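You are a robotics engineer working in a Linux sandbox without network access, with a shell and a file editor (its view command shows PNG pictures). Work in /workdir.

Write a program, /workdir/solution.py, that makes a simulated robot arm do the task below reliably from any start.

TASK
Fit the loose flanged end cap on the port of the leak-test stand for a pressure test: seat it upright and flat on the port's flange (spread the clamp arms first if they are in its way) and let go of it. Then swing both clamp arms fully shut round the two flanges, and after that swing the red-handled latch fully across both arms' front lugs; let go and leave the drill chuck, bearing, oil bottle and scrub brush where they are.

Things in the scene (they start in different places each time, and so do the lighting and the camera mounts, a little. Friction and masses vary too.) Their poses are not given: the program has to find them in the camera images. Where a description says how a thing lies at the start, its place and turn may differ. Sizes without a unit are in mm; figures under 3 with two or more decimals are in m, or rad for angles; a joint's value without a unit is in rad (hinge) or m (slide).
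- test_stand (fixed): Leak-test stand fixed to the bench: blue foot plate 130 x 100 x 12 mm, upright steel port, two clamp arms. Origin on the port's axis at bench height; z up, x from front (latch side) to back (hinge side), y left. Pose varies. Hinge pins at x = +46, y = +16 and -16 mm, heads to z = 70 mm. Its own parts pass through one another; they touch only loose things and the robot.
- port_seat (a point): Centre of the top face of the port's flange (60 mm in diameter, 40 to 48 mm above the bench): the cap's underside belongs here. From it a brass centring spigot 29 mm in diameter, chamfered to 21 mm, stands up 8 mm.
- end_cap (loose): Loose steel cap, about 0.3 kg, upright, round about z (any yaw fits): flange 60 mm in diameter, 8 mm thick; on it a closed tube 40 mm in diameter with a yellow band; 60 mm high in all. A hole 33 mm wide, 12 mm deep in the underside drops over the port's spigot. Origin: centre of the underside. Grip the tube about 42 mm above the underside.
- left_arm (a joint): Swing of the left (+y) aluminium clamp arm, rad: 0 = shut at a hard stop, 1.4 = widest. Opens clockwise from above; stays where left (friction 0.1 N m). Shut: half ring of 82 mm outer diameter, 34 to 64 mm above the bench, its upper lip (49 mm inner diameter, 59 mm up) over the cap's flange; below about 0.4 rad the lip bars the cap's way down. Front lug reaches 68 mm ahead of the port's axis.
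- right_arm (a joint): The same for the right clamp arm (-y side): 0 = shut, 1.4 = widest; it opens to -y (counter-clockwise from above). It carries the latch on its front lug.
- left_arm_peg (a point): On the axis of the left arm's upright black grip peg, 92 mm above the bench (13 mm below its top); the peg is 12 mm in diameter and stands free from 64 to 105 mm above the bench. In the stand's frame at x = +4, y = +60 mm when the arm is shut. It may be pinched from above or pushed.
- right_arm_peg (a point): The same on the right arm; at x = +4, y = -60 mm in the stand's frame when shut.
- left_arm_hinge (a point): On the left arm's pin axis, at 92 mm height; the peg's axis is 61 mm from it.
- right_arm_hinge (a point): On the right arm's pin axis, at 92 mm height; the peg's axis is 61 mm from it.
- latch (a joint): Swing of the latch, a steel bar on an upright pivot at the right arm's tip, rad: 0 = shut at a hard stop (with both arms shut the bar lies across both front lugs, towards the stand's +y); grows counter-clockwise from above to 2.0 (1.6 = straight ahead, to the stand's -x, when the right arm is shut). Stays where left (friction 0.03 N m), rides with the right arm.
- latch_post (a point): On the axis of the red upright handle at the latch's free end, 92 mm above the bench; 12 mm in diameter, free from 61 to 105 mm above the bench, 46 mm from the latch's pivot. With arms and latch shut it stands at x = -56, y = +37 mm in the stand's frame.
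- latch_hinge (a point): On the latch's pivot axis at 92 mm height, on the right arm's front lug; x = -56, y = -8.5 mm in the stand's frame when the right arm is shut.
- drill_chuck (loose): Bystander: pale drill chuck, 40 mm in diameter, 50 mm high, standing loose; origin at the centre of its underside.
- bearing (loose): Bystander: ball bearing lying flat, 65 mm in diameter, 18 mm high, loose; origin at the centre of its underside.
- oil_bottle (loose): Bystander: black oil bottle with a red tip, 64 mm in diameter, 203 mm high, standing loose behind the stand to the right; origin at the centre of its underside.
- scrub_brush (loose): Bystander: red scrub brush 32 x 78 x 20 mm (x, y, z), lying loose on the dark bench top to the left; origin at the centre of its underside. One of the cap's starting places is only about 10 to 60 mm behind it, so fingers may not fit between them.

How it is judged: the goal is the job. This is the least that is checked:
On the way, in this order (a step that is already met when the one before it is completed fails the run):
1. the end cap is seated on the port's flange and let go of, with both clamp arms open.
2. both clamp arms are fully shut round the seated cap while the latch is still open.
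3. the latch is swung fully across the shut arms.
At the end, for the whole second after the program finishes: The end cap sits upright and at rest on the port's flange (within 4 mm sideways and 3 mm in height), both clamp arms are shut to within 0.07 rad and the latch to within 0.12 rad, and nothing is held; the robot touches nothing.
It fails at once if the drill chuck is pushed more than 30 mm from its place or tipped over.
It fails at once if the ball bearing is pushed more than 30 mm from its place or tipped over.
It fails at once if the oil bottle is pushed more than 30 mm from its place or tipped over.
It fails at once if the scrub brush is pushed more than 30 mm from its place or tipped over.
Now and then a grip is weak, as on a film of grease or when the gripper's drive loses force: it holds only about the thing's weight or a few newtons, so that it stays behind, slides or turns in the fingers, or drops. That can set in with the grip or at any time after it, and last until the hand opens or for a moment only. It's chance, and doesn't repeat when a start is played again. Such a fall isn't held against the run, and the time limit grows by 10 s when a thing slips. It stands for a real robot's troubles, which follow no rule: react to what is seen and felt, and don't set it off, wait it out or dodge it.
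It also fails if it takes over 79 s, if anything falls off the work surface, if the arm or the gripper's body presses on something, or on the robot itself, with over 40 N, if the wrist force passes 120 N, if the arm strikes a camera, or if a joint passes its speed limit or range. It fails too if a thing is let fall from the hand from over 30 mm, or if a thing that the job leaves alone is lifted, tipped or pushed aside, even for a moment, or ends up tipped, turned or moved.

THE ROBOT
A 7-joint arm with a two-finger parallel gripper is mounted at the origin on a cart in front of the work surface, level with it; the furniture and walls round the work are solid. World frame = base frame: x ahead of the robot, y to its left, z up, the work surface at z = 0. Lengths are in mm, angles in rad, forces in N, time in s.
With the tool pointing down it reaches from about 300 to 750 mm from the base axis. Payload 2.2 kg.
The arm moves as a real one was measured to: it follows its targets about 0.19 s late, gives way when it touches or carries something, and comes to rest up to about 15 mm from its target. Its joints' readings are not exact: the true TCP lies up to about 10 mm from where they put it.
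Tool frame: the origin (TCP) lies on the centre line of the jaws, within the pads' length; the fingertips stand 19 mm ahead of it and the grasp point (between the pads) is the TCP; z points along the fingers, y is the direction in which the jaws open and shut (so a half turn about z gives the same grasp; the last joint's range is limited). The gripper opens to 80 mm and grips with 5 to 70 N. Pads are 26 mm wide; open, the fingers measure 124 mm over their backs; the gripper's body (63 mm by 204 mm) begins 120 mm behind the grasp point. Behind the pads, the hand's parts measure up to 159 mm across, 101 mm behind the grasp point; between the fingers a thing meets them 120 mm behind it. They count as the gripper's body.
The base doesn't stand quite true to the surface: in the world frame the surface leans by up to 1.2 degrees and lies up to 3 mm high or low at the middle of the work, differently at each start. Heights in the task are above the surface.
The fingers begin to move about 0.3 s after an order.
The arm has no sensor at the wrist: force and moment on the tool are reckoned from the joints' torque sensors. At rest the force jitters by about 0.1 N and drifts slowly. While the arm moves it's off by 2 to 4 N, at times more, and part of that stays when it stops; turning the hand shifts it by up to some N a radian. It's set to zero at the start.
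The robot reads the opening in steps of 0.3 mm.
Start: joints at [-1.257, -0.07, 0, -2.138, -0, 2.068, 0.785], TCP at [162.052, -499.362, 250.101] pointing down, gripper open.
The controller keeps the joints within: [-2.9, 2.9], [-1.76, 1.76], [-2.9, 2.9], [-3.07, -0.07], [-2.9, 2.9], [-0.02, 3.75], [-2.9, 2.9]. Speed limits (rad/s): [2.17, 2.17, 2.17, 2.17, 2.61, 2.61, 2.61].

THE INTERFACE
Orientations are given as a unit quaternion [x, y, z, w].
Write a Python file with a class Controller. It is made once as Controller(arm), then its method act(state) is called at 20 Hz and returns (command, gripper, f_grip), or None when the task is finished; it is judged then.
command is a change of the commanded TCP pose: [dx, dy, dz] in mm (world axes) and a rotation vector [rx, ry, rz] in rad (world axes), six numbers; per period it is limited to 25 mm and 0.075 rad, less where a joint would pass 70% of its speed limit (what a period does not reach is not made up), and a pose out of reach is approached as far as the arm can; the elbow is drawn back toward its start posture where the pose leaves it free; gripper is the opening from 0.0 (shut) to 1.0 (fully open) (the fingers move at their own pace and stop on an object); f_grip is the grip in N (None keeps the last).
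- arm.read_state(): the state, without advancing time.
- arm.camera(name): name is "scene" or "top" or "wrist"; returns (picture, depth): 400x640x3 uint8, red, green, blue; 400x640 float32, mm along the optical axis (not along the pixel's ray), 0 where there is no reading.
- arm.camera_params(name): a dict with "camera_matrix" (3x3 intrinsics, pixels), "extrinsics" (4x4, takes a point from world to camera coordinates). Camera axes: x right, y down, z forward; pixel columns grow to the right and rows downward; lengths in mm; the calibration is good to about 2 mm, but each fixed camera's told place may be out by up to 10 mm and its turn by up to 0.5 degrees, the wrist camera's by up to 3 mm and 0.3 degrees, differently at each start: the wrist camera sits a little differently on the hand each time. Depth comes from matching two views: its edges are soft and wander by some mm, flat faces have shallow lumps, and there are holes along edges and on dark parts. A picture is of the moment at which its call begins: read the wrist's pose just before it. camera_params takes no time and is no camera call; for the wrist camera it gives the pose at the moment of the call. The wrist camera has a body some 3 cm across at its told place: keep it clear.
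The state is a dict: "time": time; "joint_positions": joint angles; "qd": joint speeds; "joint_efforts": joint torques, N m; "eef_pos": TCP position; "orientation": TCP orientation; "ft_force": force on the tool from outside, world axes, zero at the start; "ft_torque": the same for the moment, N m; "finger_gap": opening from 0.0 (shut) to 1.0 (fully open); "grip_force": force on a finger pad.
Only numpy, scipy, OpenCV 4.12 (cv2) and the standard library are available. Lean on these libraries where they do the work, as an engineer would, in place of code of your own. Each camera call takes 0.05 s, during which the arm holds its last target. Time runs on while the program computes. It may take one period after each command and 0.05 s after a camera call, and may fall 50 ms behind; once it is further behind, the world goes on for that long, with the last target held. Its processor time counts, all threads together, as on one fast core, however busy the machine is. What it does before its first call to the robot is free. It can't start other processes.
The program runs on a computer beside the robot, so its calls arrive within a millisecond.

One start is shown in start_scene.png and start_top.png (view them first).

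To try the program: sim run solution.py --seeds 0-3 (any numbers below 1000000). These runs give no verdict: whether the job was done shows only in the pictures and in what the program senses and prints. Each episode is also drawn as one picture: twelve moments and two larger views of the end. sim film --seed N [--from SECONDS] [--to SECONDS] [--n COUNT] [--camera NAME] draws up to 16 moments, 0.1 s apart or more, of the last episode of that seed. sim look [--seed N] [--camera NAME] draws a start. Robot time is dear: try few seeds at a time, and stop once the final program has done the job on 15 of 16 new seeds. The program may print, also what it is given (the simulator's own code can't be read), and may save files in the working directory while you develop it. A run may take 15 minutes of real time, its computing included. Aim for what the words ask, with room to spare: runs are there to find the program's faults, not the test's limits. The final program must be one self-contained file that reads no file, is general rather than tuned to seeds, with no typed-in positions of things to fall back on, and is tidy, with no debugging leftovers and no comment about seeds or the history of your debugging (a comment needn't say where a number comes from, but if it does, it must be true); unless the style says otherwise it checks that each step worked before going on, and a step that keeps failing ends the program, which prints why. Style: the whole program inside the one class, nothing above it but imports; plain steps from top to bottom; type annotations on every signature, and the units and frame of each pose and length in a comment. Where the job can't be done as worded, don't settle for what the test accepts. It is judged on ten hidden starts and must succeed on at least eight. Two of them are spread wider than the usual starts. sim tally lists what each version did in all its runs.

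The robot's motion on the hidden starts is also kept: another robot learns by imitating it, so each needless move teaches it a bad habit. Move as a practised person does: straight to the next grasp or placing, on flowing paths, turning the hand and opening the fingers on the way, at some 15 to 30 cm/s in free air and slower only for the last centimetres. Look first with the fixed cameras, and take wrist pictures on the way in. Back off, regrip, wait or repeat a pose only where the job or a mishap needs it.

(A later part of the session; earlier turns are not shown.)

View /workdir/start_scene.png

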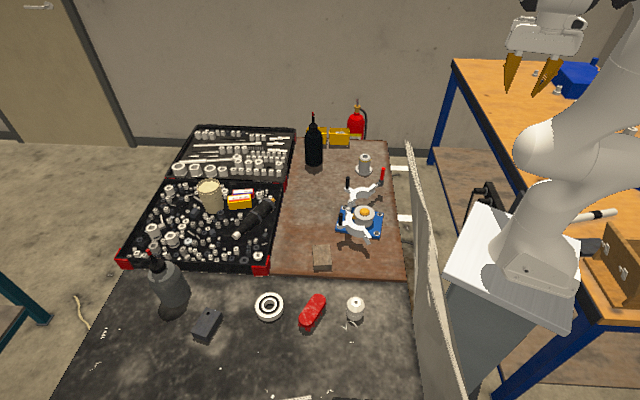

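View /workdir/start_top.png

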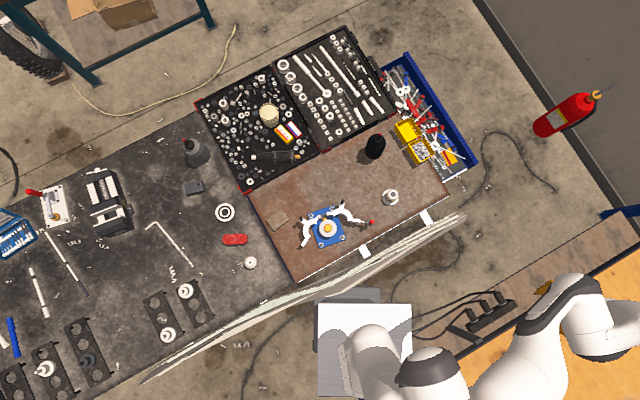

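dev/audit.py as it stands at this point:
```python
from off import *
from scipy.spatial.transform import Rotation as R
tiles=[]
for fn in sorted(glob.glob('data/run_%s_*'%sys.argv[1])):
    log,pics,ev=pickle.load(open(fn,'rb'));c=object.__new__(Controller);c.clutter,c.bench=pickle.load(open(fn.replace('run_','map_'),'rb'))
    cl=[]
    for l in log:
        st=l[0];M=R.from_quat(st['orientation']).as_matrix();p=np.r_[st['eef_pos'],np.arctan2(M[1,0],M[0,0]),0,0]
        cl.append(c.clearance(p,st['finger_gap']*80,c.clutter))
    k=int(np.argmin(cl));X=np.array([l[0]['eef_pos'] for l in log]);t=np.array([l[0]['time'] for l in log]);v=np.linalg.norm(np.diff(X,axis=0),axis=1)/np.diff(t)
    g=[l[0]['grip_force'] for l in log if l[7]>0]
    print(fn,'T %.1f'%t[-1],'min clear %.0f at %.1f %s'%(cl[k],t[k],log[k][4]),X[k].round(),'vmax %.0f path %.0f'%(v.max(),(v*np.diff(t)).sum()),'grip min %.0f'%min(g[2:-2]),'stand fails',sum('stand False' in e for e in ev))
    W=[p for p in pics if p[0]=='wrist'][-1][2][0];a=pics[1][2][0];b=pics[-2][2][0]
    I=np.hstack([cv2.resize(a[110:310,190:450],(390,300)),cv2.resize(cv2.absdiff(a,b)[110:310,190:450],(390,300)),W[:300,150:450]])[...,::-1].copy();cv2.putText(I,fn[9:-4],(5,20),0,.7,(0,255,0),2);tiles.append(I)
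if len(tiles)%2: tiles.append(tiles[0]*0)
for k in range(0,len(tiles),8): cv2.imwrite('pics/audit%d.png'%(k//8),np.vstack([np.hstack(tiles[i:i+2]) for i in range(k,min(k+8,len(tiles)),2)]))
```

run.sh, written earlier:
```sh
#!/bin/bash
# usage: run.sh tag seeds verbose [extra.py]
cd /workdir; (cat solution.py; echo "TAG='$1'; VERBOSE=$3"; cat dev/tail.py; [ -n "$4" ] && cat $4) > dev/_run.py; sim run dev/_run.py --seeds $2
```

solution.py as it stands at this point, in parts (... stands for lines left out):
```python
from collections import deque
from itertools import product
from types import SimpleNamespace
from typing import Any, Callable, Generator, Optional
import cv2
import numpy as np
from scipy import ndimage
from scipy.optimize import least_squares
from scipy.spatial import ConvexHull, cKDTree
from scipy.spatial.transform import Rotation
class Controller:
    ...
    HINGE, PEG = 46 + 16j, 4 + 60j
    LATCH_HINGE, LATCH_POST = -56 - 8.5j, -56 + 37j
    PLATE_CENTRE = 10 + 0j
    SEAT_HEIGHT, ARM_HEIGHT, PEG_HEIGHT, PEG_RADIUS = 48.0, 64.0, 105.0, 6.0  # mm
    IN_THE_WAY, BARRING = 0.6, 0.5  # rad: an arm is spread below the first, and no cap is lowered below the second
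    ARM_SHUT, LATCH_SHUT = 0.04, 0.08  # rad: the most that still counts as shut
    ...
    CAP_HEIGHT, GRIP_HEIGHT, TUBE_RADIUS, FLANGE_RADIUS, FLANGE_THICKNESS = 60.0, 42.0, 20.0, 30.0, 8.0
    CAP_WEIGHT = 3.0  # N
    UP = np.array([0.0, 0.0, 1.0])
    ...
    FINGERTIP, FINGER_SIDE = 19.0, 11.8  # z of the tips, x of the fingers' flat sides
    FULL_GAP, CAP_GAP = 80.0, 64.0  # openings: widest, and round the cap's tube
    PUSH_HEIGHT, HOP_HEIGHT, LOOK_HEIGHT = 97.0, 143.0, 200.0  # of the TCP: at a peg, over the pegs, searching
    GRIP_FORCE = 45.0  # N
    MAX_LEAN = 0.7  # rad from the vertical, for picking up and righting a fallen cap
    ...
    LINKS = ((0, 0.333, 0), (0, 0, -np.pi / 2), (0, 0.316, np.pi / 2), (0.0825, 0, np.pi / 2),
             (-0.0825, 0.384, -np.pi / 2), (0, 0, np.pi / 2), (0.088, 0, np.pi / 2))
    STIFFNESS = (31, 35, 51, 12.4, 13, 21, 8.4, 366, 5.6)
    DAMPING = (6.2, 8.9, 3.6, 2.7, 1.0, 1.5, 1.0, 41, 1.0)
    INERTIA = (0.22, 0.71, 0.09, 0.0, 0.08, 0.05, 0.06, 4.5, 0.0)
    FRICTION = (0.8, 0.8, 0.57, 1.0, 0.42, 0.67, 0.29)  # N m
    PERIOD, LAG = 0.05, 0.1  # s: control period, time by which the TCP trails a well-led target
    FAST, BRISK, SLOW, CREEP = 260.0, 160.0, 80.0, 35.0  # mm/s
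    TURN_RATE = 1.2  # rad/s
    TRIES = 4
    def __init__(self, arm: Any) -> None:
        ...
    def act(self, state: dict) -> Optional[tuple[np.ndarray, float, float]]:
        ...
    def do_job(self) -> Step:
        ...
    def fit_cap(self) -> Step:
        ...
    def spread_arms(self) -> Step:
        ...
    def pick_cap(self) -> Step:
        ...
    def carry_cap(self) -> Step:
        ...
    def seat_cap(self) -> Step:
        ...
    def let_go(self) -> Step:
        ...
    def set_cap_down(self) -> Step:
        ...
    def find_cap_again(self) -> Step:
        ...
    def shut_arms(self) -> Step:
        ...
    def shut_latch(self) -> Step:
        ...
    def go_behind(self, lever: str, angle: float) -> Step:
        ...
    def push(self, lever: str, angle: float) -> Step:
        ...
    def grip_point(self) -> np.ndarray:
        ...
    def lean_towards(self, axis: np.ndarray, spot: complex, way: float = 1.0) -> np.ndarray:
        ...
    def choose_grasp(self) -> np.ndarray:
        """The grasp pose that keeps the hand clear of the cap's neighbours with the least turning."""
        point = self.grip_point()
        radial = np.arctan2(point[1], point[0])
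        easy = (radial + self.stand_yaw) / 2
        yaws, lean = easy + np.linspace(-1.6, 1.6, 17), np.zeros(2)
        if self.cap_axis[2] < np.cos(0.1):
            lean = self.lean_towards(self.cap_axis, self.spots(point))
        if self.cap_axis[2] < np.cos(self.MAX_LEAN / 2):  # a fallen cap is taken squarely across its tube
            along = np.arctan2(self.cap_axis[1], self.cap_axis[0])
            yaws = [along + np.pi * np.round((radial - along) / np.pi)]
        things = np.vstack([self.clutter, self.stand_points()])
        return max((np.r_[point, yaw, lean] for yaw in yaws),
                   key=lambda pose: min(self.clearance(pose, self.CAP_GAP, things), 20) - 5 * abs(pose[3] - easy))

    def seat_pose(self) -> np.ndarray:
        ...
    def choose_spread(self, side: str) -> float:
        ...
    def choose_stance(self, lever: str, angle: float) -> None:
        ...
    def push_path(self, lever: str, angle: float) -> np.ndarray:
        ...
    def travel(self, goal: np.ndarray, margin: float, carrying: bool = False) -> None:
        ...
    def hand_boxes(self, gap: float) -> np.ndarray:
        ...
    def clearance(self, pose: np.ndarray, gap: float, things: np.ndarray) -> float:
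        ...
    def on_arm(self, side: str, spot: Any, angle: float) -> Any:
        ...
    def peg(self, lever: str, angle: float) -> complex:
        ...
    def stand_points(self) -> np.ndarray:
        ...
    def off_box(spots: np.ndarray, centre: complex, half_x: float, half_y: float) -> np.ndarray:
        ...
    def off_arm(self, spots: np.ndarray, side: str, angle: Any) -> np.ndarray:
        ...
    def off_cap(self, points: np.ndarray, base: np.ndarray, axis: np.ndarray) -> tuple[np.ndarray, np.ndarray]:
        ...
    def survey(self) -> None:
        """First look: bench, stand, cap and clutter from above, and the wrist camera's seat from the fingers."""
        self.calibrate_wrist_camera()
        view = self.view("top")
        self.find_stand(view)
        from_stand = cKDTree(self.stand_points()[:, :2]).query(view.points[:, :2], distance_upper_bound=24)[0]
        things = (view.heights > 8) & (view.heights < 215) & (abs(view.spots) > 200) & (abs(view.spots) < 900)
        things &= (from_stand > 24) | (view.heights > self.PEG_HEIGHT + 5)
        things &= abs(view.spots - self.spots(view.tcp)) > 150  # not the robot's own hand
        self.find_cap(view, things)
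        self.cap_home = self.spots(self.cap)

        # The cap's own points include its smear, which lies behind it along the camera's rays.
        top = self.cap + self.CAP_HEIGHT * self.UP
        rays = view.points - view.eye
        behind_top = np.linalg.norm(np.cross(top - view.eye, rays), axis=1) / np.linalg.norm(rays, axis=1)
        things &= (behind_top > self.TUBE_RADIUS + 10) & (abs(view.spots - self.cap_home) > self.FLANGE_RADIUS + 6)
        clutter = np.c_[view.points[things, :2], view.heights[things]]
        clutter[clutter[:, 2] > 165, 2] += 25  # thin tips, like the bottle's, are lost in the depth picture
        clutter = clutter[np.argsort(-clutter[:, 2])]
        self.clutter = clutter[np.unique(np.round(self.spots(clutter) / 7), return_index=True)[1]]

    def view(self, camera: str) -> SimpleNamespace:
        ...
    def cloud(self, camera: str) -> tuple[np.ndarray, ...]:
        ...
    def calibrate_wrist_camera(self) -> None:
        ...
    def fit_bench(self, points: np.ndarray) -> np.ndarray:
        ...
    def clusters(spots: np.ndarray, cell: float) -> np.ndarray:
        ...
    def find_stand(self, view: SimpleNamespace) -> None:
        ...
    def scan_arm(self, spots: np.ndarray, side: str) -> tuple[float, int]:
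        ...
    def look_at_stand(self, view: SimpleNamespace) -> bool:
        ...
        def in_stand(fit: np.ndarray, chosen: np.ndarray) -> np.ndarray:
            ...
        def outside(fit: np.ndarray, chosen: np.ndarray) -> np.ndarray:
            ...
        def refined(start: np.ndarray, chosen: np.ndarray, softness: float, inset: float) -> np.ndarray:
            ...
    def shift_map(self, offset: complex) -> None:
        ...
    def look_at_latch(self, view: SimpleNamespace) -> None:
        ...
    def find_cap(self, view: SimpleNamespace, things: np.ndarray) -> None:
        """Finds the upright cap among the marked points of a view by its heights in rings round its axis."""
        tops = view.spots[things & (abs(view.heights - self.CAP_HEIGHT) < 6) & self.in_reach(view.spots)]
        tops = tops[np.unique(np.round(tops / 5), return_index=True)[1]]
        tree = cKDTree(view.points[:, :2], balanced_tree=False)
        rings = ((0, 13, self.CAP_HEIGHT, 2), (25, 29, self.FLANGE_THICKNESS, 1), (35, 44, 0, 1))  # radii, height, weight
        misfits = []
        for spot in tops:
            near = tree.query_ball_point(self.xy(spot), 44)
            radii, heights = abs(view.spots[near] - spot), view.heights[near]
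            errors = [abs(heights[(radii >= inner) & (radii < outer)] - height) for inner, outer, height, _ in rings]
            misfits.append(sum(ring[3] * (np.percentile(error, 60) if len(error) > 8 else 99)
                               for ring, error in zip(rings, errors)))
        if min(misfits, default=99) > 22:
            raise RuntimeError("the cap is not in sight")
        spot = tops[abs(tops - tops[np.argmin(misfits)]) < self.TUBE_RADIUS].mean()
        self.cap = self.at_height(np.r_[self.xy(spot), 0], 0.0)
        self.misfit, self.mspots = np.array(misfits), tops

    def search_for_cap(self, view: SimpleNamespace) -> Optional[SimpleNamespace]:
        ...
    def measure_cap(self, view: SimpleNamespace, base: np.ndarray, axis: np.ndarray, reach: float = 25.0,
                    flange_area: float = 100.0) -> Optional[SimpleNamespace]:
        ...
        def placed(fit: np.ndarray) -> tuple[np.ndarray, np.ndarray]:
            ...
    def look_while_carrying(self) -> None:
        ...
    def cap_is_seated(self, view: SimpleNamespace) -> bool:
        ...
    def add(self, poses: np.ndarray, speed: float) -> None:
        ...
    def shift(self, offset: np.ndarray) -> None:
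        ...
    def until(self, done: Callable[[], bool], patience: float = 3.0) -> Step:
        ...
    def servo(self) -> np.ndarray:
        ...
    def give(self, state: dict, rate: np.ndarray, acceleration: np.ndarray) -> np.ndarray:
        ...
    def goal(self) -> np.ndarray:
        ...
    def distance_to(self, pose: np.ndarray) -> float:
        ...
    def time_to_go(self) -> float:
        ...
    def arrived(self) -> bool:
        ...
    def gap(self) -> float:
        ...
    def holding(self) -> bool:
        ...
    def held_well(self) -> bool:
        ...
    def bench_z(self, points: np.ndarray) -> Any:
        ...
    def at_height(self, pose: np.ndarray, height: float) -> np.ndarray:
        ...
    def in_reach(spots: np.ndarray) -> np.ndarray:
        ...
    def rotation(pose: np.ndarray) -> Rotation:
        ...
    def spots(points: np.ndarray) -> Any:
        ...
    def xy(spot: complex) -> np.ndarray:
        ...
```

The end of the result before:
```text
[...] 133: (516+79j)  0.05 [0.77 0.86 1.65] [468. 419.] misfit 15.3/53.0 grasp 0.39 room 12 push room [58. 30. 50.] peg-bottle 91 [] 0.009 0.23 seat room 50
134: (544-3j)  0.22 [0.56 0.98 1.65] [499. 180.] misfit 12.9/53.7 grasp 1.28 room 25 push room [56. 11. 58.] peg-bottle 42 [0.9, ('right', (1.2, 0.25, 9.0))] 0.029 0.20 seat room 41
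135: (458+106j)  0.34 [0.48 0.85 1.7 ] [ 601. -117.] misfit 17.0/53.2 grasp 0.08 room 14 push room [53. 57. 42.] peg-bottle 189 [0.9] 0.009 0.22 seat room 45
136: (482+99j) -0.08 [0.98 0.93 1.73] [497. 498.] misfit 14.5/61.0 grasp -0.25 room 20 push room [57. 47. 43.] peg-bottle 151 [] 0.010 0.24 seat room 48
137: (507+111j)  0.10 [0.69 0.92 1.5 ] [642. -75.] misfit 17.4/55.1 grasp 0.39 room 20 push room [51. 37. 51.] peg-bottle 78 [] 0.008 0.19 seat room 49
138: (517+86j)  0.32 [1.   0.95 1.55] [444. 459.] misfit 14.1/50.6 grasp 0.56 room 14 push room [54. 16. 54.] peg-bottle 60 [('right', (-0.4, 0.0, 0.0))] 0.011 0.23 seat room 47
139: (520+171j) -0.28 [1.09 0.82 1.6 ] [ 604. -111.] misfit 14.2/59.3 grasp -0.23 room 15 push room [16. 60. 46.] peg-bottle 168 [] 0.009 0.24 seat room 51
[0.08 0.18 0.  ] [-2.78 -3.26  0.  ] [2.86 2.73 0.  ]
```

```bash
cd /workdir; export OPENBLAS_NUM_THREADS=1; sed -i 's/things = (view.heights > 8)/things = (view.heights > 12)/; s/min(misfits, default=99) > 22/min(misfits, default=99) > 32/; s/self.CAP_GAP, things), 20) - 5 \*/self.CAP_GAP, things), 18) - 5 */' solution.py; python3 dev/many.py | sort | cut -c1-110 | sed 's/misfit [^ ]*//' ; dev/run.sh e 128,134,115,105,129 0;  python3 dev/audit.py e
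```

```text
100: (518-3j) -0.32 [1.06 0.99 1.58] [389. 446.]  grasp 0.47 room 19 push room [15. 34. 55.] p
101: (533+78j)  0.06 [0.55 1.1  1.58] [ 495. -162.]  grasp -0.13 room 18 push room [38. 22. 56
102: (588+13j) -0.14 [0.85 0.94 1.65] [500. 507.]  grasp 0.33 room 20 push room [34. 14. 55.] 
103: (482+13j)  0.26 [1.02 0.82 1.3 ] [447. 276.]  grasp 0.41 room 37 push room [56. 55. 22.] 
104: (510+146j) -0.24 [0.62 1.02 1.53] [396. 440.]  grasp 0.30 room 43 push room [29. 33. 48.]
105: (489+100j) -0.01 [0.61 0.88 1.6 ] [657. -92.]  grasp -0.88 room 21 push room [56. 52. 44.
106: (526+51j) -0.01 [1.1  0.83 1.3 ] [492. 485.]  grasp -0.21 room 27 push room [35. 36. 58.]
107: (503+29j)  0.16 [0.69 0.82 1.35] [379. 262.]  grasp 0.38 room 29 push room [56. 47. 49.] 
108: (560+90j) -0.09 [0.52 0.83 1.33] [389. 252.]  grasp 0.24 room 34 push room [27. 32. 51.] 
109: (552+79j) -0.11 [0.78 0.84 1.23] [354. 279.]  grasp 0.28 room 25 push room [32. 25. 51.] 
110: (462+51j)  0.02 [0.54 1.03 1.25] [422. 438.]  grasp 0.41 room 40 push room [45. 44. 47.] 
111: (523+75j)  0.12 [0.91 0.79 1.68] [ 533. -119.]  grasp -0.05 room 31 push room [43. 24. 48
112: (556+102j) -0.33 [0.38 0.96 1.55] [460. 459.]  grasp 0.23 room 42 push room [28. 14. 48.]
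113: (475-10j)  0.08 [0.66 1.09 1.43] [ 599. -220.]  grasp -0.14 room 33 push room [59. 59. 15
114: (506-30j)  0.13 [0.76 1.02 1.33] [452. 327.]  grasp 0.38 room 53 push room [57. 38. 42.] 
115: (432+11j)  0.23 [0.33 0.82 1.6 ] [ 636. -108.]  grasp -1.17 room 19 push room [55. 59. 10
116: (567+100j)  0.32 [0.73 0.99 1.25] [ 564. -164.]  grasp 0.02 room 51 push room [36. 12. 53
117: (493+39j) -0.11 [0.71 0.87 1.62] [294. 349.]  grasp 0.38 room 34 push room [39. 29. 48.] 
118: (560+103j) -0.20 [0.76 0.8  1.55] [ 515. -138.]  grasp -0.23 room 24 push room [32. 18. 5
119: (580+91j) -0.24 [0.93 0.79 1.48] [427. 197.]  grasp 0.10 room 49 push room [29.  8. 58.] 
120: (491-21j)  0.10 [0.77 0.96 1.48] [438. 390.]  grasp 0.21 room 21 push room [46. 22. 28.] 
121: (505+151j)  0.07 [0.78 1.02 1.35] [542. -69.]  grasp -0.03 room 26 push room [37. 35. 48.
122: (496+99j) -0.20 [1.01 0.95 1.6 ] [ 514. -208.]  grasp -0.29 room 51 push room [37. 28. 49
123: (504-42j) -0.21 [0.47 1.05 1.55] [422. 207.]  grasp 0.12 room 49 push room [40. 27. 31.] 
124: (483+169j)  0.16 [0.83 1.08 1.25] [659. -98.]  grasp 0.21 room 17 push room [55. 58. 45.]
125: (498+201j) -0.21 [0.41 1.03 1.6 ] [514. -80.]  grasp -0.18 room 49 push room [20. 37. 48.
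126: (472+160j)  0.36 [0.41 0.82 1.58] [415. 517.]  grasp 0.63 room 68 push room [59. 57. 45.]
127: (458+100j)  0.28 [0.56 0.97 1.7 ] [479. 491.]  grasp 0.14 room 24 push room [50. 44. 35.]
128: (569+51j) -0.02 [0.41 0.95 1.65] [536. 174.]  grasp -0.86 room 23 push room [30. 12. 60.]
129: (410+70j)  0.29 [0.91 1.03 1.6 ] [377. 268.]  grasp 0.45 room 33 push room [54. 37. 17.] 
130: (538+68j) -0.07 [0.91 0.94 1.2 ] [469. 518.]  grasp 0.38 room 30 push room [38. 13. 56.] 
131: (469+23j) -0.26 [0.36 1.09 1.73] [462. 178.]  grasp 0.06 room 23 push room [60. 52. 30.] 
132: (530+177j)  0.28 [1.   0.97 1.45] [401. 452.]  grasp 0.56 room 32 push room [26. 36. 48.]
133: (516+79j)  0.05 [0.77 0.86 1.65] [468. 419.]  grasp 0.39 room 24 push room [58. 30. 50.] 
134: (544-3j)  0.22 [0.56 0.98 1.65] [499. 180.]  grasp 0.48 room 21 push room [56. 11. 58.] p
135: (458+106j)  0.34 [0.48 0.85 1.7 ] [ 601. -117.]  grasp 0.08 room 21 push room [53. 57. 42
136: (482+99j) -0.08 [0.98 0.93 1.73] [497. 498.]  grasp -0.05 room 19 push room [57. 47. 43.]
137: (507+111j)  0.10 [0.69 0.92 1.5 ] [642. -75.]  grasp 0.39 room 21 push room [51. 37. 51.]
138: (517+86j)  0.32 [1.   0.95 1.55] [444. 459.]  grasp 0.56 room 29 push room [54. 16. 54.] 
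139: (520+171j) -0.28 [1.09 0.82 1.6 ] [ 604. -111.]  grasp -0.23 room 33 push room [16. 60. 4
[0.08 0.18 0.  ] [-2.78 -3.26  0.  ] [2.86 2.73 0.  ]
seed 128: ran (33.24 s, 0.19 s of it while the program computed)
  peaks (forces smoothed over 0.04 s; joint_speed as a share of its limit): {'wrist_N': 6.4, 'joint_speed': 0.66}
  printed:
    start (569+51j) -0.03 {'left': 0.42, 'right': 0.95, 'latch': 1.65} [536.  176.    5.2] [2.4 1.8 0. ]
    No stop was felt behind the right peg.
    A clamp arm is not yet shut.
    No stop was felt behind the right peg.
    A clamp arm is not yet shut.
    No stop was felt behind the right peg.
    A clamp arm is not yet shut.
    No stop was felt behind the right peg.
    A clamp arm is not yet shut.
    Giving up: the clamp arms would not shut
    data/run_e_569_51.pkl end {'left': -0.007, 'right': 0.819, 'latch': 1.651}
seed 134: ran (20.05 s, 0.2 s of it while the program computed)
  peaks (forces smoothed over 0.04 s; joint_speed as a share of its limit): {'wrist_N': 9.02, 'joint_speed': 0.53}
  printed:
    start (544-3j) 0.22 {'left': 0.56, 'right': 1.01, 'latch': 1.58} [498.7 180.1  -4.2] [ 1.5 -1.2  0. ]
    Done: cap seated, arms and latch shut.
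    data/run_e_544_-3.pkl end {'left': 0.008, 'right': -0.012, 'latch': -0.004}
seed 115: ran (26.1 s, 0.2 s of it while the program computed)
  peaks (forces smoothed over 0.04 s; joint_speed as a share of its limit): {'wrist_N': 10.87, 'joint_speed': 0.54}
  printed:
    start (432+11j) 0.22 {'left': 0.33, 'right': 0.84, 'latch': 1.55} [ 636.5 -108.6    3.4] [ 1.4 -0.   0. ]
    A clamp arm is not yet shut.
    Done: cap seated, arms and latch shut.
    data/run_e_432_11.pkl end {'left': -0.0, 'right': -0.005, 'latch': -0.012}
seed 105: ran (18.32 s, 0.17 s of it while the program computed)
  peaks (forces smoothed over 0.04 s; joint_speed as a share of its limit): {'wrist_N': 9.57, 'joint_speed': 0.48}
  printed:
    start (489+101j) -0.01 {'left': 0.61, 'right': 0.85, 'latch': 1.68} [659.4 -91.7   1.7] [0.3 2.5 0. ]
    Done: cap seated, arms and latch shut.
    data/run_e_489_101.pkl end {'left': 0.001, 'right': -0.004, 'latch': -0.001}
seed 129: ran (19.83 s, 0.18 s of it while the program computed)
  peaks (forces smoothed over 0.04 s; joint_speed as a share of its limit): {'wrist_N': 12.61, 'joint_speed': 0.5}
  printed:
    start (410+70j) 0.28 {'left': 0.9, 'right': 1.05, 'latch': 1.6} [379.7 268.2   6.6] [-1.1 -1.1  0. ]
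    Done: cap seated, arms and latch shut.
    data/run_e_410_70.pkl end {'left': 0.002, 'right': -0.007, 'latch': 0.017}
seed 105 drawn, picture: /workdir/pics/film_67_105.png
seed 115 drawn, picture: /workdir/pics/film_67_115.png
seed 128 drawn, picture: /workdir/pics/film_67_128.png
seed 129 drawn, picture: /workdir/pics/film_67_129.png
seed 134 drawn, picture: /workdir/pics/film_67_134.png
5 run
data/run_e_410_70.pkl T 18.4 min clear 13 at 16.6 push:316 [324.  26.  95.] vmax 304 path 2179 grip min 45 stand fails 1
data/run_e_432_11.pkl T 24.6 min clear 14 at 23.1 push:316 [344. -15.  97.] vmax 315 path 2769 grip min 45 stand fails 4
data/run_e_489_101.pkl T 16.9 min clear 18 at 5.2 carry_cap:182 [ 639. -101.  114.] vmax 301 path 2013 grip min 45 stand fails 2
data/run_e_544_-3.pkl T 18.6 min clear 9 at 13.3 push:316 [629. -43. 103.] vmax 357 path 2133 grip min 45 stand fails 1
data/run_e_569_51.pkl T 31.8 min clear 14 at 13.7 push:316 [635. -19. 109.] vmax 329 path 3327 grip min 45 stand fails 1
```

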